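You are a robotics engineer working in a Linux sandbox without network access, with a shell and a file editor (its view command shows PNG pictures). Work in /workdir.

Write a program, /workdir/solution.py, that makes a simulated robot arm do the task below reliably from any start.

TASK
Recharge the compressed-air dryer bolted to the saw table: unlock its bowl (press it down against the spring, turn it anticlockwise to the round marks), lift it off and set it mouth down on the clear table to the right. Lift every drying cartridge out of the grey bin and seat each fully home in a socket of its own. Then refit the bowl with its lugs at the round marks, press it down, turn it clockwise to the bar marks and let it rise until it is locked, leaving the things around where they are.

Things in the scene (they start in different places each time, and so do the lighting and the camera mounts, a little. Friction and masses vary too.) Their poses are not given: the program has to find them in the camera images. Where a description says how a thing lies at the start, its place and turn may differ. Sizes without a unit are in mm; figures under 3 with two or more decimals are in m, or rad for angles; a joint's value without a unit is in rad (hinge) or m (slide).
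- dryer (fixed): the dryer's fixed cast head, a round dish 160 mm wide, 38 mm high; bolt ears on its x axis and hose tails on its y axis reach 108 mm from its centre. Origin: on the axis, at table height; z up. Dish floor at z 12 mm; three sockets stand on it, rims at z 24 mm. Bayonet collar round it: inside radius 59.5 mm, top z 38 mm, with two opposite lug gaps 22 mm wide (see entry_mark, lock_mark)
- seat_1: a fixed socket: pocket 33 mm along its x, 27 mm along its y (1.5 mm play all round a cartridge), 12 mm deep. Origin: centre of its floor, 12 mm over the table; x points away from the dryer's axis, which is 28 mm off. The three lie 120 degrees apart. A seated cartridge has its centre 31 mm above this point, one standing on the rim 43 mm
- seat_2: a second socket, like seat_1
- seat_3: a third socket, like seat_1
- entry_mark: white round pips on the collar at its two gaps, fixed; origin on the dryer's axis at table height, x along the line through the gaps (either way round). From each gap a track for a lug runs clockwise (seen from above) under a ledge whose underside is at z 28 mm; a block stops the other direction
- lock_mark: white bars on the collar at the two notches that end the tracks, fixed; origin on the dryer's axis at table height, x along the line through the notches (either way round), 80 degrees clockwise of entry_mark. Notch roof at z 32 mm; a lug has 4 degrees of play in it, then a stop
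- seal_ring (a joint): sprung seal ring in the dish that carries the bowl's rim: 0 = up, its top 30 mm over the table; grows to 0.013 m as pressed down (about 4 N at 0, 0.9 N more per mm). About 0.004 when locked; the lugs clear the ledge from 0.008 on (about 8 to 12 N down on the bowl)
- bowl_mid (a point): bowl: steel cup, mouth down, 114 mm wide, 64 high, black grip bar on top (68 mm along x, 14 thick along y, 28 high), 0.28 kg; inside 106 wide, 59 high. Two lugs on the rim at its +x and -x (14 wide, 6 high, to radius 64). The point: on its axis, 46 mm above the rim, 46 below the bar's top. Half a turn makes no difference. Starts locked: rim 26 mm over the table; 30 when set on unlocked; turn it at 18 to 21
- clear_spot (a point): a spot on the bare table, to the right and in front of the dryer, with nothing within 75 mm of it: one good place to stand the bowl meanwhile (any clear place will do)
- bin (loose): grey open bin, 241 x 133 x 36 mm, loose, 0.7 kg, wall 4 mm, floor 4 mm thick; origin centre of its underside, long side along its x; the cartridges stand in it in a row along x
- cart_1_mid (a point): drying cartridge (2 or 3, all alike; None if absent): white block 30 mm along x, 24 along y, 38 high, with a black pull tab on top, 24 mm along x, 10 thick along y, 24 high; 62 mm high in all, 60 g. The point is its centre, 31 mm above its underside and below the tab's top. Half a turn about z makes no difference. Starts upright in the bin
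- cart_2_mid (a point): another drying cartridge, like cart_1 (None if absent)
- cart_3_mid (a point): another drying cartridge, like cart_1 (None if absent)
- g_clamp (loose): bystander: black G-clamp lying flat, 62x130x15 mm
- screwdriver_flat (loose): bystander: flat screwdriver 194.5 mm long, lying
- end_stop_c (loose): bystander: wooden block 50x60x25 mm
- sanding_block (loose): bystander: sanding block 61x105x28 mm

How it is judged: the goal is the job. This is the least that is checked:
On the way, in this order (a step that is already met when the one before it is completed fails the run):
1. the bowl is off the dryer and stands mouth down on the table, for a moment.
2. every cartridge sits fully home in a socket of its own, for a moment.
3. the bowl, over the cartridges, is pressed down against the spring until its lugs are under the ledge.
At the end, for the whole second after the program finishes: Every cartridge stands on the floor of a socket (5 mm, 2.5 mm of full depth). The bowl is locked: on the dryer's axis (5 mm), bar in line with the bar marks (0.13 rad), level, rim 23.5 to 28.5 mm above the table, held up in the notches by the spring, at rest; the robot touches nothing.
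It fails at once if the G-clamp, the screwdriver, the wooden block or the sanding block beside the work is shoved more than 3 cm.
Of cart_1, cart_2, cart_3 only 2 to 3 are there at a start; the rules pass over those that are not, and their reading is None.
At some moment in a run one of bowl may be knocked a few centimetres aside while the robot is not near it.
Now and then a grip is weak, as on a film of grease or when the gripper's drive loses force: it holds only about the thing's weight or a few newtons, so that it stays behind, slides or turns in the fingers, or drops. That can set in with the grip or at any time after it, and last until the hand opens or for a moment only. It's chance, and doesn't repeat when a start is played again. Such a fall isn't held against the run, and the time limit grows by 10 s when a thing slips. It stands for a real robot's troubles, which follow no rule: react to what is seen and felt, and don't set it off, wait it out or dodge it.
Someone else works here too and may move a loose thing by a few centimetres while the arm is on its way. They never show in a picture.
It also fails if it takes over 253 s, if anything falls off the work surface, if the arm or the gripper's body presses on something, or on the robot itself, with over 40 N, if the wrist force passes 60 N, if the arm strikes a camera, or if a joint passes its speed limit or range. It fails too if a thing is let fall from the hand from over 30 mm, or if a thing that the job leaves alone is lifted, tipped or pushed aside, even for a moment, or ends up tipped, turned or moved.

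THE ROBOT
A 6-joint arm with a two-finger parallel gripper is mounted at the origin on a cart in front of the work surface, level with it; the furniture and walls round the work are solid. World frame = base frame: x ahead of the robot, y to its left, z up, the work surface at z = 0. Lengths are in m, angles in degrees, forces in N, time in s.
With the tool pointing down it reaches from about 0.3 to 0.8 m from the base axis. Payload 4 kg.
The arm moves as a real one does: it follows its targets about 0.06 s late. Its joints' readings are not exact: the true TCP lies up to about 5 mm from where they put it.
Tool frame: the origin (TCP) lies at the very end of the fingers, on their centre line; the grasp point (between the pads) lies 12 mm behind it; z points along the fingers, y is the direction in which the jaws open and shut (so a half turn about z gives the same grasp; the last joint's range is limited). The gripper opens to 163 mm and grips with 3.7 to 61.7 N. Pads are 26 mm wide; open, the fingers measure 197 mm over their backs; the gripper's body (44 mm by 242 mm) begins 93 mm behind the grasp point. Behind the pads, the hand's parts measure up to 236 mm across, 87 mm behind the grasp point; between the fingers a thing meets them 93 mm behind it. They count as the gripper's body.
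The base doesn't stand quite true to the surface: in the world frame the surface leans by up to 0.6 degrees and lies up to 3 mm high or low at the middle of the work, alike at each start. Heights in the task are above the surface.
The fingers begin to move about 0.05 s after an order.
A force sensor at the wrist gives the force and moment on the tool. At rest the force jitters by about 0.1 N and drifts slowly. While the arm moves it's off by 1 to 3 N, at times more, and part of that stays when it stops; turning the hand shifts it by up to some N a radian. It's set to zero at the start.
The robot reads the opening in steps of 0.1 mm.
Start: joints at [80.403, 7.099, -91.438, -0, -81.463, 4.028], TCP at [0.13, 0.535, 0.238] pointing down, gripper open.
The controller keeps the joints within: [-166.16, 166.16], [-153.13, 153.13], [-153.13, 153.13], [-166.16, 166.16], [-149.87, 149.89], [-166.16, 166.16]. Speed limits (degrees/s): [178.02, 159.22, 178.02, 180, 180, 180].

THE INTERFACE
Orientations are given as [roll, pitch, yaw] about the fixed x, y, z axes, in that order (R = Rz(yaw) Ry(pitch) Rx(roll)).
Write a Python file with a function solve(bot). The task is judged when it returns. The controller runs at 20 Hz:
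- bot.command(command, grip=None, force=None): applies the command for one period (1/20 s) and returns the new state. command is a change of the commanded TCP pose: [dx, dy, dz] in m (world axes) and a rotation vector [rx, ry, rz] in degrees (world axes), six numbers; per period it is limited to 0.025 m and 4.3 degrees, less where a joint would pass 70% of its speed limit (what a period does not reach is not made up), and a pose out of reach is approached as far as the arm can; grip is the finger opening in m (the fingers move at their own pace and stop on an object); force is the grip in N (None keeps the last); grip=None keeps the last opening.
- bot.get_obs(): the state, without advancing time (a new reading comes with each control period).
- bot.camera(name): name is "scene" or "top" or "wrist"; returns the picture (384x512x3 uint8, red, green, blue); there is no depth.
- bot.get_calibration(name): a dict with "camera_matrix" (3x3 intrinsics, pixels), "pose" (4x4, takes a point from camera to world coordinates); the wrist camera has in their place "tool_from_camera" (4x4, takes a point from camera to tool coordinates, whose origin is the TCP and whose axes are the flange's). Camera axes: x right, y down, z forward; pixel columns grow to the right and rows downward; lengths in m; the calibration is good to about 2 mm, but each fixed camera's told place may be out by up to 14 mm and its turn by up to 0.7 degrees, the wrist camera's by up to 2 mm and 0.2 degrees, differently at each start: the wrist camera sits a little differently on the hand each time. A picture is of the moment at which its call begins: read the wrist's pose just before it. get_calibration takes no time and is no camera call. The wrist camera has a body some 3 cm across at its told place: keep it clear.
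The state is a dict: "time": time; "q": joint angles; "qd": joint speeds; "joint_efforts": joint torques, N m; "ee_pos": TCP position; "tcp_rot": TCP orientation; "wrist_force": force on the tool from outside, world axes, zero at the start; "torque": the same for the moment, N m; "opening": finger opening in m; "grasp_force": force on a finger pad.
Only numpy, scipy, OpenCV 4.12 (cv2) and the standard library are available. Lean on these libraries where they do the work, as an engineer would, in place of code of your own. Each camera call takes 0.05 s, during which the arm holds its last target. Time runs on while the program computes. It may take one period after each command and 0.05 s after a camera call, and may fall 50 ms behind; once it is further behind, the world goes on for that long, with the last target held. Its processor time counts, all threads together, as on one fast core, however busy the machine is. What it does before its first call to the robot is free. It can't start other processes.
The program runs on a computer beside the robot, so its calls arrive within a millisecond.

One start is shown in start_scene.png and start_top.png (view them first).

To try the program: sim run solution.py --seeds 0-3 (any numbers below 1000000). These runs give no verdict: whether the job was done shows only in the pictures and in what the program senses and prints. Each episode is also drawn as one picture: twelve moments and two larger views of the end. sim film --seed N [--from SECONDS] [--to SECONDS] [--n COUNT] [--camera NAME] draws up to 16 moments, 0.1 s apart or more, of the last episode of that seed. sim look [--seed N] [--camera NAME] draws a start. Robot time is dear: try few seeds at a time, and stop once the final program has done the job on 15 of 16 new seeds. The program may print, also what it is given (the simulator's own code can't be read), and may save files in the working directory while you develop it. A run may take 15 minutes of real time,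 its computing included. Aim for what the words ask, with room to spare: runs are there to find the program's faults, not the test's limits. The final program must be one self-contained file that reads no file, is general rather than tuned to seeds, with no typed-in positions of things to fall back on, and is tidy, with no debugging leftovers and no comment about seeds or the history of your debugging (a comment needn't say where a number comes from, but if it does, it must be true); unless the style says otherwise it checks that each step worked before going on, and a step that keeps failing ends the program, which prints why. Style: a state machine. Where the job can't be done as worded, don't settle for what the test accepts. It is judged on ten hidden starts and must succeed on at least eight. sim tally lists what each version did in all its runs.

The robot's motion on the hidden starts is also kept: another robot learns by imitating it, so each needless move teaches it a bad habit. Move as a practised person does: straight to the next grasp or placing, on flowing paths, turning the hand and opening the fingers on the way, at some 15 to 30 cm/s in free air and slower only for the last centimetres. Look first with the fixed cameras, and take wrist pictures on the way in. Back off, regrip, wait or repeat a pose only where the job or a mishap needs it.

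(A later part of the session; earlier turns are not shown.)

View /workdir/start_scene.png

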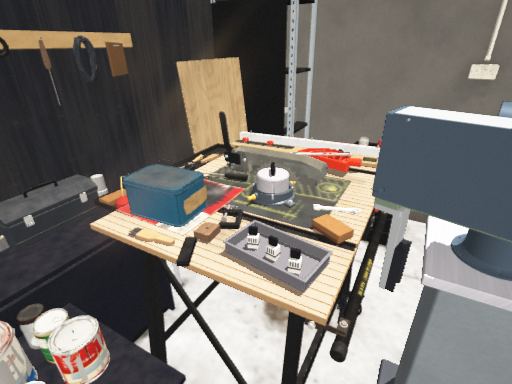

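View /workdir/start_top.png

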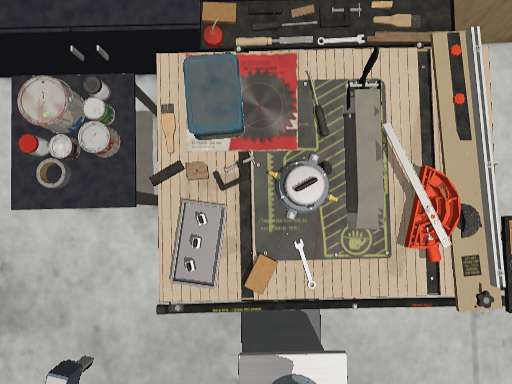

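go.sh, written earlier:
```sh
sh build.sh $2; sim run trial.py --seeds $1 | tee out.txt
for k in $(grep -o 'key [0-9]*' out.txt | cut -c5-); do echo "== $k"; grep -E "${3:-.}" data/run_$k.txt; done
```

```bash
cd /workdir; python3 - <<'EOF'
s=open('dev/vision.py').read()
s=s.replace("(0, side * y, 27.75)), -1)","(0, side * y, 28.75)), -1)")
s=s[:s.index("# ---------------------------------------------------------------- the view from the wrist")]
s=s.replace("match.score > 0.45 and contrast","match.score > 0.44 and contrast")
s+='''# ---------------------------------------------------------------- the view from the wrist


def believable(view, shape, match):
    return match.score > 0.55 and contrast(view, shape, match.pose) > 1.7


def upright_at_spots(view, shape, guess, radius, height_slack):
    """Matches of an upright bowl or cartridge at the dark spots round a guess, nearest first."""
    for spot in dark_spots(view, shape[0], guess, radius)[:5]:
        rough = slide(view, shape, [frame(spot, yaw) for yaw in range(0, 180, 15)], 0.006)
        if rough[0].score > 0.35:
            match = fit([view], shape, rough[0].pose, (10, 10, height_slack, *LEVEL, 15))
            if believable(view, shape, match):
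                yield match


def track(view, shape, guess, radius, height_slack):
    """The upright bowl or cartridge that stands nearest to where it was expected."""
    rough = slide(view, shape, [frame(guess[:3, 3], yaw_of(guess) + turn) for turn in (0, -10, 10)], 0.012)
    best = best_fit(view, shape, rough[:1], (10, 10, height_slack, *LEVEL, 15))
    best = best if believable(view, shape, best) else NO_MATCH
    if best.score < 0.7:
        for match in upright_at_spots(view, shape, guess, radius, height_slack):
            best = max(best, match, key=score_of)
            if best.score > 0.7:
                break
    return best


def any_shade(shape):
    """The bowl or a cartridge against any background: only its handle is sure to look dark."""
    return [shape[0], shape[1]._replace(shade=0)]


def in_fingers(view, shape, held):
    """Where a thing sits between the pads (view and poses in the hand's frame), and if it slid."""
    shape = any_shade(shape)
    firm = fit([view], shape, held, (2, 0.1, 0.3, 0.05, 0.1, 0.1), (4, 2))
    if firm.score < 0.72:
        guesses = [frame((0, 0, 0.012 - drop), 0, (0, swing)) @ frame((0, 0, -0.012)) @ held
                   for drop in (0, 0.005, 0.01, 0.015) for swing in (0, -7, 7, -15, 15)]
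        rough = slide(view, shape, guesses, 0.003, 1)
        loose = best_fit(view, shape, rough[:4], (3, 0.1, 3, 0.05, 1.5, 0.1), (4, 2, 2))
        if loose.score > max(firm.score + 0.15, 0.6):
            return loose.pose, True
    return (firm.pose if firm.score > 0.4 else held), False


def stereo_fit(views, shape, pose, point):
    """Fit all of a pose, matched in the first view, to two views; point lies well inside the shape."""
    other = slide(views[1], shape, [pose], 0.014)[0]
    if not other.score:
        return NO_MATCH
    eyes = [view.pose[:3, 3] for view in views]
    rays = [apply(pose, point) - eyes[0], apply(other.pose, point) - eyes[1]]
    along = np.linalg.lstsq(np.c_[rays[0], -rays[1]], eyes[1] - eyes[0], rcond=None)[0][0]
    pose = moved_to(pose, pose[:3, 3] + rays[0] * (along - 1))
    return fit(views, shape, pose, (10, 10, 10, 12, 12, 12), (5, 4, 3, 2, 2))


def attitudes(leans, step):
    """Poses of a cartridge about its middle that lean by these angles towards each side."""
    return [frame(yaw=yaw) @ frame(tilt=(0, lean)) @ frame(yaw=roll) @ frame((0, 0, -0.025))
            for lean in leans for roll in (0, 90) for yaw in range(0, 360 if lean else 90, step)]


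FLAT = attitudes((0, 90), 15)
LEANING = attitudes((25, 50, 70, 110, 140), 20)


def fallen_cartridges(views, around, ground):
    """Matches of the cartridges round a place, however they lie; ground(point) is the height there."""
    shape, rough = any_shade(CARTRIDGE), []
    for offset in itertools.product(np.arange(-2, 3) * 0.066, repeat=2):
        place = np.array([*(around[:2] + offset), 0.0])
        place[2] = ground(place) + 0.015
        if length(offset) < 0.16:
            rough += slide(views[0], shape, [frame(place) @ pose for pose in FLAT], 0.035)[:6]
    for spot in distinct([match for match in rough if match.score > 0.3], 0.03)[:7]:
        poses = [frame(middle(spot.pose)) @ pose for pose in FLAT + LEANING]
        fits = [stereo_fit(views, shape, match.pose, (0, 0, 0.025))
                for match in slide(views[0], shape, poses, 0.012)[:5] if match.score]
        best = max(fits, key=score_of, default=NO_MATCH)
        note("fallen", best, None, round(spot.score, 2), contrast(views[0], shape, best.pose) if best.score else 0)  # DEV
        if best.score > 0.55 and contrast(views[0], shape, best.pose) > 1.7:
            yield best


def fallen_bowl(views, around):
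    """The best match of the bowl near a place, mouth down but perhaps tilted."""
    tilts = [(0, 0)] + [16 * heading(side)[:2] for side in range(0, 360, 60)]
    fits = []
    for height in (0.005, 0.035, 0.07):
        for spot in dark_spots(views[0], BOWL[0], frame((*around[:2], height)), 0.2)[:4]:
            poses = [frame(spot + (0, 0, 0.076), yaw, tilt) @ frame((0, 0, -0.076))
                     for yaw in range(0, 180, 15) for tilt in tilts]
            fits += [stereo_fit(views, BOWL, match.pose, (0, 0, 0.076))
                     for match in slide(views[0], BOWL, poses, 0.006)[:3] if match.score > 0.35]
    return max([match for match in fits if believable(views[0], BOWL, match)], key=score_of, default=NO_MATCH)
'''
s=s.replace('''NO_MATCH = Match(0.0, None)
''','''NO_MATCH = Match(0.0, None)
score_of = operator.attrgetter("score")
''').replace("import itertools\n","import itertools\nimport operator\n")
s=s.replace("key=lambda match: match.score","key=score_of").replace("key=lambda match: -match.score","key=score_of, reverse=True")
s='''"""Recharges a compressed-air dryer: takes its bayonet bowl off, seats the cartridges, locks it again.

The top camera gives the rough layout. On the way in, the wrist camera fits the things' outlines
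to its pictures, and the wrist force finds the heights. Job is the state machine. Lengths are in
metres and angles in degrees, unless a function says otherwise.
"""
'''+s
s=s.replace('''def yaw_of(pose):''','''def lean_of(pose):
    return length(tilt_of(pose))


def yaw_of(pose):''')
open('dev/vision.py','w').write(s)
EOF
cat > dev/control.py <<'EOF'


# ---------------------------------------------------------------- the arm

PERIOD = 0.05
CRUISE = 0.28
FLIP = np.diag([1.0, -1.0, -1.0, 1.0])    # hand frame (z up the fingers) <-> tool frame
SENSOR_LEVER = 0.245                      # from the force sensor to a thing in the fingers
COLLISION_FORCE = 42.0


class Mishap(Exception):
    """A step didn't work out."""


def capped(vector, limit):
    return vector * min(1.0, limit / max(length(vector), 1e-12))


class Follower:
    """A set point that heads for its goal with limited speed and acceleration."""

    def __init__(self, position, speed, acceleration):
        self.speed, self.acceleration = speed, acceleration
        self.stop_at(position)

    def stop_at(self, position):
        self.position = np.array(position, float, ndmin=1)
        self.goal = self.position.copy()
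        self.velocity = np.zeros_like(self.position)

    def brake(self):
        self.goal = self.position + self.velocity * (0.09 + length(self.velocity) / (2 * self.acceleration))

    def remaining(self):
        return length(self.goal - self.position)

    def advance(self, dt):
        way, ease = self.goal - self.position, 0.09 * self.acceleration
        speed = min(self.speed, np.sqrt(2 * self.acceleration * length(way) + ease ** 2) - ease)
        change = way * speed / max(length(way), 1e-9) - self.velocity
        self.velocity = self.velocity + capped(change, 1.4 * self.acceleration * dt)
        self.position = self.position + self.velocity * dt


class Arm:
    """Moves the hand by followers (across, up, turn, tilt) and watches the grip and the forces."""

    def __init__(self, bot):
        self.bot = bot
        self.loads = deque(maxlen=5)
        self.read(bot.get_obs())
        self.across = Follower(self.pose[:2, 3], CRUISE, 0.6)
        self.up = Follower(self.height, CRUISE, 0.65)
        self.turn = Follower(yaw_of(self.pose), 75.0, 200.0)
        self.tilt = Follower((0, 0), 35.0, 80.0)
        self.followers = self.across, self.up, self.turn, self.tilt
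        self.sent = self.set_point()
        self.bias = np.zeros(2)       # steady part of the trim that makes up for joint friction
        self.owed = 0                 # half periods that the path is behind after a picture
        self.yielding = False         # whether the hand gives way to sideways forces
        self.unloaded = np.zeros(4)   # the moment and the upward force just before the last touch
        self.jaws = self.grip_force = None
        self.held_width = None        # set while the fingers should be holding something
        self.slackened = False        # whether this grip has at some time lost its force

    def read(self, state):
        self.state = state
        tool = np.eye(4)
        tool[:3, :3] = Rotation.from_euler("xyz", state["tcp_rot"], degrees=True).as_matrix()
        self.pose = moved_to(tool, state["ee_pos"]) @ FLIP
        self.place, self.height = self.pose[:3, 3], self.pose[2, 3]
        self.opening, self.push = state["opening"], state["wrist_force"][2]
        self.loads.append([*state["torque"], self.push])

    def set_point(self):
        return frame([*self.across.position, *self.up.position], self.turn.position[0], self.tilt.position)

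    def trim(self):
        """Sideways correction: gives way to forces when yielding, else holds the hand on its goal."""
        if self.yielding:
            moment = self.state["torque"] - self.unloaded[:3]
            force = np.array([-moment[1], moment[0]]) / SENSOR_LEVER
            self.across.goal = self.across.goal + capped(force - capped(force, 2.5), 8.0) * 0.04 * MM
        elif self.across.remaining() < 0.8 * MM:
            miss = capped(self.across.goal - self.place[:2], 1.5 * MM)
            outward = self.place[:2] / length(self.place[:2])
            self.bias = capped(self.bias + 0.04 * miss, MM)
            return self.bias + 1.2 * miss - 0.85 * outward * (miss @ outward)
        return self.bias

    def step(self, lead=0):
        """One control period; lead is in half periods."""
        trim = self.trim()
        for follower in self.followers * (2 + lead + self.owed):
            follower.advance(PERIOD / 2)
        self.owed = 0
        target = self.set_point()
        shift = capped(target[:3, 3] + [*trim, 0] - self.sent[:3, 3], 0.024)
        turn = capped(Rotation.from_matrix(target[:3, :3] @ self.sent[:3, :3].T).as_rotvec(degrees=True), 4.25)
        swing = np.degrees(np.cross(self.place, shift)[2] / length(self.place[:2]) ** 2)
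        turn[2] = np.clip(turn[2], swing - 5.8, swing + 5.8)    # the last joint also undoes the base's swing
        self.sent[:3, 3] += shift
        self.sent[:3, :3] = Rotation.from_rotvec(turn, degrees=True).as_matrix() @ self.sent[:3, :3]
        force = length(self.state["wrist_force"])
        self.read(self.bot.command([*shift, *turn], grip=self.jaws, force=self.grip_force))
        if self.held_width:
            self.slackened |= self.state["grasp_force"] < 8.0
            if self.opening < 0.6 * self.held_width:
                self.held_width = None
                raise Mishap("it slipped out of the fingers")
        if length(self.state["wrist_force"]) > COLLISION_FORCE >= force:
            self.across.stop_at(self.place[:2])
            self.up.stop_at(self.height + MM)
            raise Mishap("the hand ran into something")

    def picture(self, camera):
        """A picture, taken at self.pose; the period it costs is made up either side of it."""
        self.step(lead=1)
        self.read(self.bot.get_obs())
        self.owed = 1
        return self.bot.camera(camera)

    def brake(self):
        self.yielding = False
        for follower in self.followers:
            follower.brake()

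    def settle(self):
        while self.across.remaining() + self.up.remaining() > MM or self.turning() > 0.5:
            self.step()
        self.step()

    def turning(self):
        return self.turn.remaining() + self.tilt.remaining()

    def yaw_for(self, angle):
        """Of the hand's two turns for a grasp, the nearer one that suits the last joint."""
        midway = np.degrees(np.arctan2(self.place[1], self.place[0])) / 2
        return nearest_turn(angle, np.clip(self.turn.goal[0], midway - 25, midway + 25))

    def aim(self, pose):
        """Head for a pose's place and turn, not its height; returns how far there is to go."""
        self.across.goal, self.tilt.goal, self.turn.goal[0] = pose[:2, 3].copy(), tilt_of(pose), yaw_of(pose)
        return self.across.remaining() + 0.6 * MM * self.turning()

    def steer(self, pose, hover, clearance):
        """Head for a pose, clearance above it on the way, curving down to hover above it."""
        off = self.aim(pose)
        over = np.clip(self.up.position[0] - pose[2, 3], clearance, clearance + 0.12 * off)
        self.up.goal[0], self.up.speed = pose[2, 3] + min(over, hover + 0.3 * np.sqrt(off)), CRUISE
        return off

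    def travel(self, pose, hover, clearance, within=3 * MM):
        while self.steer(pose, hover, clearance) > within:
            self.step()

    def rise(self, clear, towards):
        """Go straight up to the clear height, still heading for the other on return."""
        self.up.goal[0], self.up.speed = max(towards, clear + 3 * MM, self.up.position[0]), CRUISE
        while self.up.position[0] < clear:
            self.step()

    def lower(self, limit, slow_from, creep, touch=2.5, narrow=None, gently=-1.0):
        """Go down to the limit, creeping from slow_from on; returns the height of a touch, or None.

        narrow is a height that the hand passes only when well on its line, and below the height
        gently it goes slowly enough to meet something hard.
        """
        felt, waited = [], 0
        self.unloaded = np.median(self.loads, axis=0)
        self.up.goal[0] = limit - 6 * MM
        while self.height > limit + 0.5 * MM:
            fastest = 0.035 if self.held_width and self.slackened else 0.11
            self.up.speed = min(fastest, np.sqrt(creep ** 2 + 0.4 * max(self.up.position[0] - slow_from, 0)))
            if self.height < gently:
                self.up.speed = 0.012
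            if narrow and 0 < self.height - narrow < 4 * MM and waited < 25:
                if gap(self.across.goal, self.place) > 0.9 * MM:
                    self.up.speed, waited = 0.004, waited + 1
            before = self.height
            self.step()
            creeping, push = self.height < slow_from + 2 * MM, self.push - self.unloaded[3]
            felt = felt + [(before + self.height) / 2] if push > (touch if creeping else 6.0) else []
            if len(felt) > 1 or push > touch + 5.0 or self.up.remaining() < 0.1 * MM:
                self.up.stop_at(self.height)
                return felt[0] if felt else self.height
            if not creeping and not felt:
                self.unloaded = np.median(self.loads, axis=0)
        self.up.stop_at(self.height - 0.5 * MM)
        return None

    def close(self, width, force, tolerance=3 * MM):
        """Shut the fingers on a thing of a known width; a grip without force is taken afresh."""
        for _ in range(3):
            self.jaws, self.grip_force, still = 0.0, force, 0
            while still < 5:
                before = self.opening
                self.step()
                still = still + 1 if before - self.opening < 0.2 * MM else 0
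                if self.state["grasp_force"] > 0.8 * force and abs(self.opening - width) < tolerance:
                    self.held_width, self.slackened = self.opening, False
                    return
            if abs(self.opening - width) > tolerance:
                raise Mishap(f"the fingers shut to {self.opening / MM:.0f} mm, not {width / MM:.0f} mm")
            self.release(self.opening + 0.012, ease=0.0)
        raise Mishap("the grip has no force")

    def release(self, opening, ease=1.5 * MM):
        """Open the fingers, easing up so that their tips don't drag the thing along."""
        self.held_width, self.jaws, self.yielding = None, opening, False
        self.up.stop_at(self.height + ease)
        enough = min(self.opening + 6 * MM, opening - MM)
        for _ in range(12):
            if self.opening > enough:
                break
            self.step()


# ---------------------------------------------------------------- the job

CUP_HEIGHT, BAR_TOP, BAR_WIDTH = 0.064, 0.092, 0.014
RIM_TURNING, RIM_LOCKED, RIM_LOOSE, COLLAR_TOP = 0.0193, 0.026, 0.030, 0.038
SEAL_FORCE = 13.5                         # with the rim at RIM_TURNING
TAB_TOP, TAB_WIDTH, TAB_GRASP = 0.062, 0.010, 0.043
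SOCKET_RADIUS, SOCKET_FLOOR, SOCKET_RIM, BIN_FLOOR = 0.028, 0.012, 0.024, 0.004
OVER_CARTRIDGES = 0.088
BOWL_JAWS, TAB_JAWS = 0.038, 0.034
TURNING_GRIP, CARRYING_GRIP, TAB_GRIP = 40.0, 22.0, 15.0
MAX_MISHAPS = 6
TIME_LIMIT = 245.0


class Job:
    """The state machine. A state is a method that does one step, checks it and returns the next:

    survey > grip_on_dryer > unlock > park_bowl > choose > (take_cartridge > seat_cartridge >
    choose, for each) > take_bowl > refit_bowl > lock > check_lock.

    A Mishap leads through recover() to find_bowl, or to find_cartridge, from where a toppled
    cartridge is stood up again by fetch_cartridge and put_in_bin.
    """

    def __init__(self, bot):
        self.bot, self.arm = bot, Arm(bot)
        self.wrist_shift = None           # of the wrist camera from its told place, in the hand
        self.top_shift = np.zeros(3)      # of the top camera from its told place
        self.dryer = None                 # origin on the table, x towards a round mark
        self.table = None                 # height of the table at the dryer, by touch
        self.socket_turn = None           # from the round marks to the first socket
        self.bowl = self.bin = None       # poses
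        self.spot = None                  # where the bowl waits
        self.cartridge = None             # pose of the one being fetched
        self.held, self.slid = None, False    # pose in the hand of what it holds; has it slid?
        self.waiting = []                 # poses of the cartridges that stand in the bin
        self.strays = []                  # places to look for cartridges that don't
        self.seated = set()               # numbers of the filled sockets
        self.expected = self.proven = 2   # how many cartridges were seen, and seen from close by
        self.recharged = False
        self.retries = 0                  # of bringing the held thing home
        self.mishaps = Counter()

    def run(self):
        state = self.survey
        while state:
            name = state.__name__
            note("> " + name)  # DEV
            try:
                state = state()
            except Mishap as mishap:
                self.mishaps[name] += 1
                print(f"{self.arm.state['time']:.1f} s, {name}: {mishap}")
                if self.mishaps[name] >= MAX_MISHAPS:
                    print(f"Stopped: {name} keeps failing ({mishap}).")
                    return
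                state = self.recover(state)
            if state and self.arm.state["time"] > TIME_LIMIT:
                print(f"Stopped before {state.__name__}: the time is up.")
                return
        print(f"Done: {len(self.seated)} cartridges seated, bowl locked.")

    def recover(self, failed):
        """The state to go to after a mishap. Nothing is let go in the air."""
        arm = self.arm
        arm.brake()
        self.retries += 1
        if arm.held_width and failed == self.seat_cartridge:
            return failed if self.retries < 4 else self.put_in_bin
        if arm.held_width and failed == self.refit_bowl:
            return failed if self.retries < 2 else self.park_bowl
        if arm.held_width and failed in (self.park_bowl, self.put_in_bin):
            return failed
        if failed in (self.park_bowl, self.refit_bowl):
            self.bowl = frame(arm.place)
        if failed in (self.seat_cartridge, self.put_in_bin):
            self.strays.append(arm.place)
        elif failed in (self.take_cartridge, self.fetch_cartridge):
            self.strays.append(middle(self.cartridge))
        elif failed not in (self.survey, self.choose, self.find_cartridge):
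            return self.find_bowl
        return failed if failed in (self.survey, self.choose) else self.find_cartridge

    # ------------------------------------------------------------ looking

    def look_top(self):
        calibration = self.bot.get_calibration("top")
        return View(self.arm.picture("top"), calibration["camera_matrix"], frame(self.top_shift) @ calibration["pose"])

    def look_wrist(self):
        rgb = self.arm.picture("wrist")
        if self.wrist_shift is None:
            self.calibrate_wrist(rgb)
        return self.wrist_view(rgb, self.arm.pose)

    def wrist_view(self, rgb, hand):
        """The wrist camera's view for a pose of the hand, with the fingers masked."""
        calibration = self.bot.get_calibration("wrist")
        shift = frame() if self.wrist_shift is None else frame(self.wrist_shift)
        view = View(rgb, calibration["camera_matrix"], hand @ shift @ FLIP @ calibration["tool_from_camera"])
        view.hide(fingers(self.arm.opening), hand)
        view.hidden[345:] = 1
        return view

    def calibrate_wrist(self, rgb):
        """Find how the camera really sits on the hand from the outer edges of the pads."""
        view, opening = self.wrist_view(rgb, frame()), self.arm.opening
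        view.hidden[:] = 0
        view.hide([Part(block((26, opening / MM + 5, 57), (0, 0, 29)), 0)], frame())
        match = fit([view], pads(opening), frame(), (3, 3, 3, 0.01, 0.01, 0.01), (8, 4, 2))
        note("pads", match)  # DEV
        if match.score > 0.6:
            self.wrist_shift = -match.pose[:3, 3]

    def in_sight(self, shape, pose):
        """Whether the wrist camera has a free view of a thing's handle."""
        view = self.wrist_view(np.zeros((384, 512, 3), np.uint8), self.arm.set_point())
        return view.shows(apply(pose, shape[0].points)).mean() > 0.9

    def home_in(self, goal, look, hover, clearance, ready=lambda: True):
        """Fly to goal() while look(view) corrects it: once on the way in, once on arrival."""
        arm, early, last_looks = self.arm, [0.09, 0.03], 0
        while True:
            before = goal()
            off = arm.steer(before, hover, clearance)
            if off < 3 * MM:
                if look(self.look_wrist()) and gap(goal()[:3, 3], before[:3, 3]) < 4 * MM:
                    arm.aim(goal())
                    return
                early, last_looks = [], last_looks + 1
                if last_looks > 2:
                    raise Mishap("the wrist camera doesn't find it where it should be")
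            elif early and off < early[0] and ready():
                early = [] if look(self.look_wrist()) else early[1:]
            else:
                arm.step()

    def two_views(self, place, height):
        """Let go, go up and take two wrist pictures of a place, a few centimetres apart."""
        arm = self.arm
        arm.release(max(arm.opening, BOWL_JAWS))
        arm.rise(self.bowl_top() + 0.01 if gap(arm.place, self.bowl[:3, 3]) < 0.1 else 0.09, height)
        yaw, views = arm.yaw_for(arm.turn.goal[0]), []
        outward = place[:2] / length(place[:2])
        centre = outward * np.clip(length(place[:2]), REACH[0] + 0.06, REACH[1] - 0.08)
        side = heading(yaw + 90)[:2]
        side *= np.copysign(1, side @ (arm.place[:2] - centre))
        for offset in (0.01, -0.055):
            arm.aim(frame((*(centre + offset * side), height), yaw))
            arm.up.goal[0], arm.jaws = height, 0.15
            arm.settle()
            views.append(self.look_wrist())
        return views

    def see_dryer(self, view):
        """Refine the dryer's pose from its marks and its sockets."""
        for number in self.seated:
            view.hide(CARTRIDGE, self.socket(number))
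        match = fit([view], MARKS + turned(SOCKETS, self.socket_turn), self.dryer, (1.5, 1.5, 0.2, *LEVEL, 0.3), (5, 2))
        note("dryer", match, self.dryer)  # DEV
        if match.score > 0.45:
            self.dryer = frame((*match.pose[:2, 3], self.table), yaw_of(match.pose))
        return match.score > 0.45

    def see_sockets(self, view, shrink):
        """Find how the empty sockets are turned."""
        rough = slide(view, SOCKETS, [self.dryer @ frame(yaw=turn) for turn in range(0, 120, 10)], 0.004, shrink)[0]
        match = best_fit(view, SOCKETS, [rough], (2, 2, 0.2, *LEVEL, 5), (3, 2))
        note("sockets", match, None, round(rough.score, 2))  # DEV
        if match.score:
            self.socket_turn = nearest_turn(yaw_of(match.pose) - yaw_of(self.dryer), self.socket_turn or 0, 120)

    def see_held(self, view, shape):
        """Update where a thing sits between the pads, and mask it in the view."""
        pose, slid = in_fingers(self.wrist_view(view.rgb, frame()), shape, self.held)
        note("held", Match(slid, pose), self.held)  # DEV
        self.held = frame(pose[:3, 3] * (1, 0, 1), 0, (0, tilt_of(pose)[1]))
        self.slid |= slid
        view.hide(shape, self.arm.pose @ self.held)

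    # ------------------------------------------------------------ places

    def socket(self, number):
        """Pose of a cartridge that is home in a socket."""
        return self.dryer @ frame(yaw=self.socket_turn + 120 * number) @ frame((SOCKET_RADIUS, 0, SOCKET_FLOOR))

    def is_home(self, pose, number):
        socket = self.socket(number)
        return (gap(middle(pose), middle(socket)) < 4 * MM and abs(pose[2, 3] - socket[2, 3]) < 5 * MM
                and lean_of(pose) < 6 and abs(nearest_turn(yaw_of(pose) - yaw_of(socket), 0)) < 10)

    def ground(self, point):
        """Height of what a fallen cartridge would lie on."""
        if gap(point, self.dryer[:3, 3]) < 0.08:
            return self.table + SOCKET_RIM
        return self.table + (BIN_FLOOR if in_bin(self.bin, point) else 0)

    def bowl_top(self):
        return min(self.bowl[2, 3], RIM_LOOSE) + BAR_TOP

    def hand_for(self, xyz, yaw):
        """The hand's pose that has the held thing upright at a place."""
        return frame(xyz, yaw) @ np.linalg.inv(self.held)

    def hand_height(self, height):
        """The hand's height with the held thing upright, so far over the table at the dryer."""
        return self.hand_for((0, 0, self.table + height), 0)[2, 3]

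    def lift(self, shape, clear, towards):
        """Raise the held thing until its lowest point is so far over the table."""
        below = self.arm.height - apply(self.arm.pose @ self.held, np.vstack([part.points for part in shape]))[:, 2].min()
        self.arm.rise(self.table + clear + below, self.table + towards + below)

    def round_the_front(self, start, end, height, yaw):
        """Start the bowl on its way between dryer and table: the saw's guard is to their right."""
        x, y, _ = self.dryer[:3, 3] - self.spot
        corner = np.array([min(start[0], end[0], self.spot[0]) + 0.22 * x, self.spot[1] + 0.8 * y, self.table + height])
        if gap(start, end) > 0.1:
            self.arm.travel(self.hand_for(corner, yaw), 0, 0, 0.07)

    def take_hold(self, pose, width, force):
        """Grip an upright thing; the pads centre it."""
        self.arm.close(width, force)
        self.held = frame(apply(np.linalg.inv(self.arm.pose), pose[:3, 3]) * (1, 0, 1))
        self.slid, self.retries = False, 0

    # ------------------------------------------------------------ states: the bowl

    def survey(self):
        view = self.look_top()
        bowl = survey(view, BOWL, RIM_LOCKED, range(0, 180, 15))
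        box = survey(blueness(view), BIN, 0.0, range(0, 180, 6))
        if bowl.score < 0.4 or box.score < 0.25:
            raise Mishap("the top camera doesn't show the dryer and the bin")
        self.bowl, self.bin = bowl.pose, box.pose
        self.expected = max(2, len(cartridges_in_bin(view, self.bin)))
        self.spot, room = free_spot(view, self.bowl[:3, 3] * (1, 1, 0))
        note("survey", bowl, None, self.expected, self.spot, room)  # DEV
        if room < 0.065:
            raise Mishap("there is no clear place for the bowl")
        return self.grip_on_dryer

    def see_marks(self, view, lock_yaw):
        """Place the dryer by the marks round the locked bowl."""
        view.hide(BOWL, self.bowl)
        guess = frame(self.bowl[:3, 3] - (0, 0, RIM_LOCKED), lock_yaw + LOCK_TURN)
        rough = slide(view, MARKS, [guess @ frame(yaw=turn) for turn in (0, -2, 2, -4, 4)], 0.002, 1)
        match = fit([view], MARKS, rough[0].pose, (1, 1, 0.5, *LEVEL, 4), (3, 2), guess) if rough[0].score else NO_MATCH
        note("marks", match, guess)  # DEV
        if match.score > 0.4:
            self.dryer = frame(match.pose[:3, 3], yaw_of(match.pose))

    def grip_on_dryer(self):
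        """Come down on the bowl until the fingertips feel it give. The first time, this fixes the dryer."""
        arm, first, from_top = self.arm, self.table is None, self.bowl[:3, 3].copy()
        arm.jaws = BOWL_JAWS
        yaw = nearest_turn(yaw_of(self.bowl), (0 if first else yaw_of(self.dryer)) - LOCK_TURN / 2)

        def goal():
            return frame(self.bowl[:3, 3], nearest_turn(yaw_of(self.bowl), yaw))

        def look(view):
            match = track(view, BOWL, self.bowl, 0.06, 3.0)
            note("bowl", match, self.bowl)  # DEV
            if match.score:
                self.bowl = match.pose
                if first:
                    self.see_marks(view, yaw_of(goal()))
            return match.score > 0 and self.dryer is not None

        self.home_in(goal, look, BAR_TOP + 0.01, BAR_TOP + 0.05, lambda: self.in_sight(BOWL, self.bowl))
        lid = self.bowl[2, 3] + CUP_HEIGHT
        touched = arm.lower(lid - 6 * MM, lid + 2 * MM, 0.02)
        if not touched or touched > lid + 8 * MM:
            raise Mishap("the fingertips didn't feel the bowl's top")
        if first:
            self.table = self.dryer[2, 3] = touched - CUP_HEIGHT - RIM_LOCKED
            self.top_shift = (self.bowl[:3, 3] - from_top) * (1, 1, 0)
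            self.bin = frame(self.top_shift) @ self.bin
            self.spot = self.spot + self.top_shift + (0, 0, self.table)
            note("table", None, None, self.table, self.bowl[2, 3] - RIM_LOCKED)  # DEV
        self.take_hold(self.bowl, BAR_WIDTH, TURNING_GRIP)
        self.held[2, 3] = -CUP_HEIGHT
        arm.unloaded[3] -= BOWL_WEIGHT
        return self.lock if self.recharged else self.unlock

    def press_and_turn(self, yaw):
        """Press the held bowl down until its lugs are under the ledge, and turn it there."""
        arm, low = self.arm, self.hand_height(RIM_TURNING)
        lowest = self.table + RIM_TURNING + CUP_HEIGHT    # with the fingertips slid down onto the cup
        arm.yielding, arm.grip_force = True, TURNING_GRIP
        arm.up.goal[0], arm.up.speed = lowest - 6 * MM, 0.025
        while arm.height > lowest + MM:
            seal = arm.push - arm.unloaded[3]
            if arm.height < low + MM and seal > SEAL_FORCE - 2:
                break
            if seal > SEAL_FORCE + 9 or arm.up.remaining() < 0.1 * MM:
                self.recharged = False
                raise Mishap("the bowl doesn't go down")
            arm.step()
        low = arm.height - 0.8 * MM
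        note("pressed", None, None, low - lowest, arm.push - arm.unloaded[3])  # DEV
        arm.up.stop_at(low - 1.5 * MM)
        arm.turn.goal[0] = yaw
        for _ in range(50):
            if arm.push - arm.unloaded[3] < SEAL_FORCE - 3:
                low = max(lowest, low - 0.3 * MM)
            arm.up.goal[0] -= 0.2 * (arm.height - np.clip(arm.height, low - 0.6 * MM, low + 0.6 * MM))
            arm.step()
            if abs(arm.state["torque"][2] - arm.unloaded[2]) > 1.6 or arm.opening > BAR_WIDTH + 1.5 * MM:
                break
            if abs(yaw_of(arm.pose) - yaw) < 1.2:
                return
        raise Mishap("the bowl doesn't turn with the hand")

    def let_rise(self, rim, speed, complaint):
        """Let the spring lift the held bowl to a height of its rim."""
        arm = self.arm
        arm.up.goal[0], arm.up.speed = self.hand_height(rim + 0.02), speed
        while arm.height < self.hand_height(rim):
            arm.step()
            if arm.push - arm.unloaded[3] < -10:
                arm.up.stop_at(arm.height - MM)
                raise Mishap(complaint)

    def unlock(self):
        if abs(self.arm.turn.goal[0] - yaw_of(self.dryer)) > 2:
            self.press_and_turn(yaw_of(self.dryer))
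        self.let_rise(RIM_LOOSE, 0.05, "the lugs are caught under the ledge")
        self.arm.yielding = False
        return self.park_bowl

    def park_bowl(self):
        arm = self.arm
        arm.grip_force, self.recharged = CARRYING_GRIP, False
        clear = OVER_CARTRIDGES if self.seated else COLLAR_TOP + 0.016
        self.lift(BOWL, clear - 0.012, clear)
        yaw = nearest_turn(yaw_of(self.dryer), arm.turn.goal[0])
        self.round_the_front(arm.place, self.spot, clear, yaw)
        while arm.steer(self.hand_for(self.spot, yaw), 0.012, clear) > 0.012:
            arm.step()
        self.see_held(self.look_wrist(), BOWL)
        goal = self.hand_for(self.spot, yaw)
        arm.travel(goal, 0.012, clear, 4 * MM)
        touched = arm.lower(goal[2, 3] - 0.012, goal[2, 3] + 2.5 * MM, 0.011, touch=2.0)
        if touched and touched > goal[2, 3] + 0.02:
            raise Mishap("something is in the way of the bowl")
        self.bowl = frame(apply(arm.pose, self.held[:3, 3]), yaw)
        note("parked", Match(1, self.bowl), None, arm.push)  # DEV
        arm.release(BOWL_JAWS)
        if not touched or abs(touched - goal[2, 3]) > 3.5 * MM:
            raise Mishap("the bowl didn't meet the table as it should")
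        if self.seated:
            self.strays.append(self.dryer[:3, 3])
            return self.find_cartridge
        arm.rise(arm.height, self.table + BAR_TOP + 0.04)
        return self.choose

    def take_bowl(self):
        """Take the bowl from the table, or from wherever it has fallen."""
        arm, left_at = self.arm, self.bowl
        standing = lean_of(self.bowl) < 1 and self.bowl[2, 3] < self.table + 8 * MM
        arm.jaws = BOWL_JAWS + lean_of(self.bowl) * MM
        yaw = nearest_turn(yaw_of(self.bowl), yaw_of(self.dryer) if standing else arm.turn.goal[0])
        yaw = yaw if abs(yaw) < 135 else nearest_turn(yaw, 0)

        def goal():
            return frame(apply(self.bowl, (0, 0, CUP_HEIGHT)), nearest_turn(yaw_of(self.bowl), yaw), tilt_of(self.bowl))

        def look(view):
            if standing:
                match = track(view, BOWL, moved_to(self.bowl, (*self.bowl[:2, 3], left_at[2, 3])), 0.09, 0.7)
            else:
                match = fit([view], BOWL, self.bowl, (3, 3, 2, 1, 1, 2))
            note("bowl", match, self.bowl)  # DEV
            self.bowl = match.pose if match.score > 0.5 else self.bowl
            return match.score > 0.5

        self.home_in(goal, look, 0.038 + lean_of(self.bowl) * 0.5 * MM, 0.085, lambda: self.in_sight(BOWL, self.bowl))
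        grasp = goal()[2, 3] + (3 * MM if standing else 6 * MM)
        touched = arm.lower(grasp, grasp + 2 * MM, 0.02, touch=4.0)
        if touched and touched > grasp + 8 * MM:
            raise Mishap("the fingers met the bar")
        self.take_hold(self.bowl, BAR_WIDTH, CARRYING_GRIP)
        near_dryer = gap(self.bowl[:3, 3], self.dryer[:3, 3]) < 0.14
        return self.refit_bowl if self.recharged and not near_dryer else self.park_bowl

    def refit_bowl(self):
        arm = self.arm
        away = gap(arm.place, self.dryer[:3, 3]) > 0.17
        self.lift(BOWL, 0.014 if away else OVER_CARTRIDGES - 0.01, OVER_CARTRIDGES)
        self.round_the_front(arm.place, self.dryer[:3, 3], OVER_CARTRIDGES, yaw_of(self.dryer))

        def look(view):
            self.see_held(view, BOWL)
            self.see_dryer(view)
            return True

        self.home_in(lambda: self.hand_for(self.dryer[:3, 3], yaw_of(self.dryer)), look, 0.05, OVER_CARTRIDGES)
        collar, seal = self.hand_height(COLLAR_TOP), self.hand_height(RIM_LOOSE)
        touched = arm.lower(seal - 8 * MM, collar + 4 * MM, 0.02, narrow=collar + 1.5 * MM)
        note("seal", None, None, touched and touched - seal)  # DEV
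        if touched and touched > seal + 4 * MM:
            raise Mishap("the bowl met the collar")
        if not touched or self.slid or arm.slackened or abs(self.held[0, 3]) > 2 * MM:
            self.bowl = self.dryer @ frame((0, 0, RIM_LOOSE))
            arm.release(BOWL_JAWS)
            arm.rise(self.bowl_top(), self.bowl_top() + 0.01)
            return self.grip_on_dryer
        self.held[2, 3] = min(self.table + RIM_LOOSE - touched, -CUP_HEIGHT)
        return self.lock

    def lock(self):
        self.press_and_turn(yaw_of(self.dryer) - LOCK_TURN)
        self.bowl = self.dryer @ frame((0, 0, RIM_LOCKED), -LOCK_TURN)
        self.let_rise(RIM_LOCKED - 2 * MM, 0.025, "the lugs don't rise into the notches")
        self.arm.release(BOWL_JAWS)
        return self.check_lock

    def is_locked(self, pose):
        return (gap(pose[:3, 3], self.dryer[:3, 3]) < 4 * MM and abs(pose[2, 3] - self.table - RIM_LOCKED) < 3 * MM
                and abs(nearest_turn(yaw_of(pose) - yaw_of(self.dryer) + LOCK_TURN, 0)) < 4.5)

    def check_lock(self):
        arm, top = self.arm, self.bowl_top()
        arm.rise(top + 0.015, top + 0.04)
        match = track(self.look_wrist(), BOWL, self.bowl, 0.02, 3.0)
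        note("locked", match, self.bowl)  # DEV
        if not match.score or not self.is_locked(match.pose):
            raise Mishap("the bowl doesn't look locked")
        arm.settle()
        return None

    def find_bowl(self):
        """Look where the bowl has got to, and carry on from there."""
        tried = self.mishaps["find_bowl"]
        places = [self.bowl[:3, 3], self.spot, (self.bowl if self.dryer is None else self.dryer)[:3, 3]]
        place = places[tried % 3]
        match = fallen_bowl(self.two_views(place, 0.24), place)
        note("found", match)  # DEV
        if not match.score:
            raise Mishap("the bowl isn't to be seen mouth down")
        level = lean_of(match.pose) < 3
        self.bowl = frame(match.pose[:3, 3], yaw_of(match.pose)) if level else match.pose
        if self.table is None:
            return self.grip_on_dryer
        if level and self.recharged and self.is_locked(self.bowl):
            return None
        rim = self.bowl[2, 3] - self.table
        if lean_of(match.pose) < 4 and gap(self.bowl[:3, 3], self.dryer[:3, 3]) < 6 * MM and rim < COLLAR_TOP - 3 * MM:
            self.bowl = frame(match.pose[:3, 3], yaw_of(match.pose))
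            return self.grip_on_dryer
        if level and rim < 6 * MM and gap(self.bowl[:3, 3], self.spot) < 0.03 and not self.seated:
            return self.choose
        return self.take_bowl

    # ------------------------------------------------------------ states: the cartridges

    def choose(self):
        """Look from above for the next cartridge while the hand leaves what it has let go."""
        arm = self.arm
        if gap(arm.place, self.bin[:3, 3]) > 0.17 and len(self.seated) < 3:
            self.see_bin(self.look_top())
        arm.rise(self.bowl_top() + 2 * MM if gap(arm.place, self.bowl[:3, 3]) < 0.1 else 0, arm.up.goal[0])
        if self.waiting and len(self.seated) < 3:
            self.waiting.sort(key=lambda pose: gap(pose[:3, 3], arm.place))
            self.cartridge = self.waiting.pop(0)
            return self.take_cartridge
        if len(self.seated) < self.expected:
            return self.find_cartridge
        self.recharged = True
        return self.take_bowl

    def see_bin(self, view):
        """Update the bin and its cartridges from above; those the hand may hide are kept."""
        tinted = blueness(view)
        rough = slide(tinted, BIN, [self.bin @ frame(yaw=turn) for turn in range(-18, 19, 6)], 0.06)
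        box = best_fit(tinted, BIN, rough[:1], (20, 20, 0.1, *LEVEL, 20), (4, 2))
        self.bin = box.pose if box.score > 0.25 else self.bin
        found = [moved_to(match.pose, (*match.pose[:2, 3], self.table + BIN_FLOOR))
                 for match in cartridges_in_bin(view, self.bin)]
        note("bin", box, None, [round(m.score, 2) for m in cartridges_in_bin(view, self.bin)])  # DEV
        found = [pose for pose in found if all(gap(pose[:3, 3], place) > 0.03 for place in self.strays)]
        unseen = [pose for pose in self.waiting if all(gap(pose[:3, 3], other[:3, 3]) > 0.04 for other in found)]
        self.waiting = (found + unseen)[:max(self.expected - len(self.seated) - len(self.strays), 0)]
        if self.socket_turn is None:
            self.arm.step()
            self.see_sockets(view, 0.7)

    def take_cartridge(self):
        arm, floor, views = self.arm, self.cartridge[2, 3], []
        arm.jaws = TAB_JAWS

        def look(view):
            views.append(view)
            match = track(view, CARTRIDGE, moved_to(self.cartridge, (*self.cartridge[:2, 3], floor)), 0.07, 3.0)
            note("cartridge", match, self.cartridge)  # DEV
            self.cartridge = match.pose if match.score else self.cartridge
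            return match.score > 0

        self.home_in(lambda: frame(self.cartridge[:3, 3], arm.yaw_for(yaw_of(self.cartridge))), look,
                     TAB_TOP + 0.012, 0.135, lambda: self.in_sight(CARTRIDGE, self.cartridge))
        grasp = self.cartridge[2, 3] + TAB_GRASP
        touched = arm.lower(grasp + MM, grasp + 2 * MM, 0.03, touch=6.0)
        if touched and touched > grasp + 8 * MM:
            raise Mishap("the fingers met something")
        self.take_hold(self.cartridge, TAB_WIDTH, TAB_GRIP)
        self.waiting = [pose for pose in self.waiting if gap(pose[:3, 3], self.cartridge[:3, 3]) > 0.025]
        self.proven = max(self.proven, len(self.seated) + 1)
        if self.expected < 3 and not self.seated:
            self.count_cartridges(views[0])
        return self.seat_cartridge

    def count_cartridges(self, view):
        """Check the top camera's count against a wrist picture of the bin."""
        floor = frame((*self.bin[:2, 3], self.table + BIN_FLOOR))
        found = distinct(list(upright_at_spots(view, CARTRIDGE, floor, 0.11, 3.0)))
        count = sum(match.score > 0.65 and in_bin(self.bin, match.pose[:3, 3]) for match in found)
        note("count", None, None, count)  # DEV
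        self.expected = min(3, max(self.expected, count))

    def seat_cartridge(self):
        arm = self.arm
        low = (arm.pose @ self.held)[2, 3] - self.table
        among = self.seated and SOCKET_RADIUS + 0.008 < gap(arm.place, self.dryer[:3, 3]) < 0.1
        self.lift(CARTRIDGE, OVER_CARTRIDGES - 0.01 if among else max(low + 0.02, 0.03), OVER_CARTRIDGES)
        number = min(set(range(3)) - self.seated,
                     key=lambda k: abs(arm.yaw_for(yaw_of(self.socket(k))) - arm.turn.goal[0]))
        nudge = 1.3 * MM * heading(120 * self.retries) if self.retries > 1 else 0

        def goal():
            socket = self.socket(number)
            return self.hand_for(socket[:3, 3] + nudge, arm.yaw_for(yaw_of(socket)))

        def look(view):
            self.see_held(view, CARTRIDGE)
            if not self.seated and not sockets_checked:
                self.see_sockets(view, 2)
                sockets_checked.append(True)
            return self.see_dryer(view)

        sockets_checked = []
        self.home_in(goal, look, 0.042 - SOCKET_FLOOR, OVER_CARTRIDGES - SOCKET_FLOOR)
        floor, rim = self.hand_height(SOCKET_FLOOR), self.hand_height(SOCKET_RIM)
        touched = arm.lower(floor - 8 * MM, rim + 5 * MM, 0.024, narrow=rim + 1.5 * MM, gently=floor + 2.5 * MM)
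        note("seat", None, None, touched and touched - floor, arm.place[:2] - goal()[:2, 3], arm.state["wrist_force"])  # DEV
        if touched and touched > floor + 6 * MM:
            raise Mishap("the cartridge met the socket's rim")
        arm.release(TAB_JAWS)
        arm.rise(self.table + SOCKET_FLOOR + TAB_TOP, self.table + 0.135)
        match = track(self.look_wrist(), CARTRIDGE, self.socket(number), 0.02, 6.0)
        note("seated", match, self.socket(number))  # DEV
        if not match.score or not self.is_home(match.pose, number):
            raise Mishap("the cartridge doesn't look seated")
        self.seated.add(number)
        return self.choose

    def find_cartridge(self):
        """Look for a cartridge that isn't where it should be, and see how it lies."""
        dryer, box = self.dryer[:3, 3], self.bin[:3, 3]
        sweep = [box, dryer, (box + dryer) / 2 - (0.08, 0, 0), (box + dryer) / 2 + (0.1, 0, 0), dryer + (0, -0.1, 0)]
        place = self.strays.pop() if self.strays else sweep[self.mishaps["find_cartridge"] % len(sweep)]
        views = self.two_views(place, 0.19)
        if gap(place, dryer) < 0.1:
            self.inspect_sockets(views)
        if len(self.seated) + len(self.waiting) >= self.expected and gap(place, dryer) < 0.1:
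            return self.choose
        for view in views:
            for number in self.seated:
                view.hide(CARTRIDGE, self.socket(number))
        for match in fallen_cartridges(views, place, self.ground):
            pose, upright = match.pose, lean_of(match.pose) < 7
            if upright and any(gap(pose[:3, 3], other[:3, 3]) < 0.02 for other in self.waiting):
                continue
            home = [number for number in range(3) if self.is_home(pose, number)]
            if home:
                self.seated.update(home)
                return self.choose
            self.proven = max(self.proven, len(self.seated) + 1)
            self.cartridge = frame(pose[:3, 3], yaw_of(pose)) if upright else pose
            if upright:
                return self.take_cartridge
            if self.waiting and gap(middle(pose), dryer) > 0.1:
                self.strays.append(middle(pose))
                return self.choose
            return self.fetch_cartridge
        if self.waiting:
            return self.choose
        if self.mishaps["find_cartridge"] and len(self.seated) >= self.proven and not self.strays:
            self.expected = len(self.seated)
            return self.choose
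        raise Mishap("a cartridge is missing")

    def inspect_sockets(self, views):
        """See afresh which sockets have a cartridge home."""
        fits = [fit(views, any_shade(CARTRIDGE), self.socket(number), (2, 2, 5, 3, 3, 3)) for number in range(3)]
        for match in fits: note("inspect", match)  # DEV
        self.seated = {number for number, match in enumerate(fits)
                       if believable(views[0], CARTRIDGE, match) and self.is_home(match.pose, number)}

    def obstacles(self):
        """Points on top of the known things that the fingers could land on."""
        def top(xs, ys, z):
            return np.array([(x, y, z) for x in xs for y in ys]) * MM

        block_top = np.vstack([top(range(-15, 16, 5), range(-12, 13, 6), 38), top(range(-12, 13, 6), (-5, 5), 62)])
        walls = np.vstack([top(range(-120, 121, 5), (-66, -62, 62, 66), 36), top((-120, -116, 116, 120), range(-65, 66, 5), 36)])
        dish = lathe([(r, 24) for r in (12, 24, 36, 46)] + [(52, 30), (60, 38), (70, 38), (80, 38)], sides=72)
        others = self.waiting + [self.socket(number) for number in self.seated]
        return np.vstack([apply(moved_to(self.bin, (*self.bin[:2, 3], self.table)), walls), apply(self.dryer, dish)]
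                         + [apply(pose, block_top) for pose in others])

    def grasps_from_above(self):
        """Ways to grip the toppled cartridge with the hand upright, the deepest grip first."""
        pose, obstacles, grasps = self.cartridge, self.obstacles(), []
        points = apply(pose, np.vstack([part.points for part in CARTRIDGE]))
        ways = [(0, at, 0.03, 0.012) for at in (0.012, 0.02, 0.028)] + [(1, at, 0.024, 0.015) for at in (0.012, 0.02, 0.028)]
        ways += [(0, 0.052, 0.024, 0.005), (1, 0.052, 0.01, 0.012), (2, 0.031, 0.062, 0.005)]
        for axis, at, width, above in ways:
            jaw, centre = pose[:3, axis], apply(pose, (0, 0, at))
            if abs(jaw[2]) > 0.72:
                continue
            opening = width + 2 * above * abs(jaw[2]) + 0.012
            for sideways in (0, -0.005, 0.005):
                hand = frame(centre, self.arm.yaw_for(np.degrees(np.arctan2(jaw[1], jaw[0])) - 90)) @ frame((sideways, 0, 0))
                x, y, _ = np.abs(apply(np.linalg.inv(hand), obstacles)).T
                under = (x < 0.0145) & (y > width / 2 - MM) & (y < opening / 2 + 0.019)
                landing = obstacles[under, 2].max(initial=points[:, 2].min()) + 3 * MM
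                hand[2, 3] = max(centre[2] - 0.009, landing)
                merit = min(centre[2] + above - hand[2, 3], 0.014) - 0.1 * abs(at - 0.022) - 0.1 * abs(sideways)
                grasps.append((merit - 0.008 * abs(jaw[2]) - 0.003 * (axis == 2), axis, hand, width, opening))
        return sorted(grasps, key=lambda grasp: -grasp[0])

    def lies_ready(self):
        """Whether the cartridge lies across the bin with room round it for a slanted hand."""
        local = np.linalg.inv(self.bin) @ self.cartridge
        x, y, _ = np.abs(middle(local))
        return (x < 0.075 and y < 0.018 and abs(local[1, 2]) > 0.87 and abs(local[2, 2]) < 0.12
                and not self.waiting and all(gap(middle(self.cartridge), place) > 0.06 for place in self.strays))

    def fetch_cartridge(self):
        """Grip a toppled cartridge: slanted if it lies ready to be stood up, else from above."""
        arm, pose = self.arm, self.cartridge
        if self.lies_ready():
            axis = int(abs(pose[2, 1]) < abs(pose[2, 0]))
            tab = np.degrees(np.arctan2(pose[1, 2], pose[0, 2]))
            yaw, width = nearest_turn(tab, 90), (0.03, 0.024)[axis]
            grasp_point = (*apply(pose, (0, 0, 0.024))[:2], middle(pose)[2] - (0.012, 0.015)[axis] + 0.022)
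            hand = frame(grasp_point, yaw, 45 * heading(tab + 90)[:2]) @ frame((0, 0, -0.012))
            opening = width + 0.018
        else:
            grasps = self.grasps_from_above()
            note("grasps", None, None, [(round(g[0] * 1000, 1), g[1]) for g in grasps[:6]])  # DEV
            _, axis, hand, width, opening = grasps[3 * self.mishaps["fetch_cartridge"] % len(grasps)]
        arm.jaws = opening
        arm.travel(hand, 0.06, 0.12, 1.5 * MM)
        touched = arm.lower(hand[2, 3], hand[2, 3] + 0.03, 0.018, touch=4.0)
        if touched and touched > middle(pose)[2] + 0.01:
            raise Mishap("the fingers can't get down beside the cartridge")
        arm.close(width, 25.0, 0.008)
        held = np.linalg.inv(arm.pose) @ pose
        centre, jaw = middle(held), held[:3, axis] * np.sign(held[1, axis])
        held[:3, :3] = Rotation.align_vectors([(0, 1, 0)], [jaw])[0].as_matrix() @ held[:3, :3]
        self.held = frame(centre * (1, axis == 2, 1)) @ moved_to(held, (0, 0, 0)) @ frame((0, 0, -0.025))
        return self.put_in_bin

    def put_in_bin(self):
        """Stand the held cartridge in the bin or, if the hand can't tilt so far, lay it across it."""
        arm, axis = self.arm, self.held[:3, 2]
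        self.lift(CARTRIDGE, OVER_CARTRIDGES - 0.01 if gap(arm.place, self.dryer[:3, 3]) < 0.14 else 0.04, OVER_CARTRIDGES)
        lean, end_on = np.degrees(np.arctan2(axis[0], axis[2])), abs(axis[1]) > 0.7
        stands = abs(lean) < 52 and not end_on
        pitch = 0 if end_on else np.clip((0 if stands else np.copysign(90, lean)) - lean, -52, 52)
        yaw = arm.yaw_for(yaw_of(self.bin)) if end_on else nearest_turn(yaw_of(self.bin) + 90, 90)
        hand = frame(yaw=yaw) @ frame(tilt=(0, pitch))
        taken = [pose[:3, 3] for pose in self.waiting] + self.strays
        place = max((apply(self.bin, (x, 0, 0)) for x in np.linspace(-0.065, 0.065, 9)),
                    key=lambda spot: min([0.08] + [gap(spot, other) for other in taken]) - 0.05 * gap(spot, self.bin[:3, 3]))
        lowest = apply(hand @ self.held, np.vstack([part.points for part in CARTRIDGE]))[:, 2].min()
        hand[:3, 3] = *(place - middle(hand @ self.held))[:2], self.table + BIN_FLOOR - lowest
        arm.travel(hand, 0.03, OVER_CARTRIDGES, 2 * MM)
        touched = arm.lower(hand[2, 3] - 0.012, hand[2, 3] + 0.008, 0.014)
        if touched and touched > hand[2, 3] + 0.015:
            raise Mishap("something is in the way in the bin")
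        pose = arm.pose @ self.held
        note("put", Match(1, pose), None, touched and touched - hand[2, 3])  # DEV
        arm.release(arm.opening + 0.018)
        arm.rise(self.table + TAB_TOP + 0.02, self.table + 0.135)
        if stands:
            self.cartridge = frame((*pose[:2, 3], self.table + BIN_FLOOR), yaw_of(pose))
            return self.take_cartridge
        self.strays.append(middle(pose))
        return self.choose if self.waiting else self.find_cartridge


def solve(bot):
    Job(bot).run()
EOF
sed -i 's/^SEAL_FORCE = 13.5 .*/SEAL_FORCE, BOWL_WEIGHT = 13.5, 2.7       # the first with the rim at RIM_TURNING/' dev/control.py
cat > build.sh <<'EOF'
cat dev/vision.py dev/control.py dev/harness.py $1 > trial.py
cat dev/vision.py dev/control.py | grep -v '# DEV$' > solution.py
EOF
sed -i 's/^from dev.vision import \*/import dev.vision as _V; _V.note=lambda *a:print("   ",a[0],show(a[1]) if a[1] is not None else "",*a[3:])\nfrom dev.vision import */' dev/u.py
sed -i "s/if length(tilt_of(match.pose)) > .3: s += ' tilt%s' % tilt_of(match.pose).round(1)/if lean_of(match.pose) > .3: s += ' lean %.0f axis%s x%s' % (lean_of(match.pose), match.pose[:3, 2].round(2), match.pose[:3, 0].round(2))/" dev/harness.py
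sh go.sh 5-8
```

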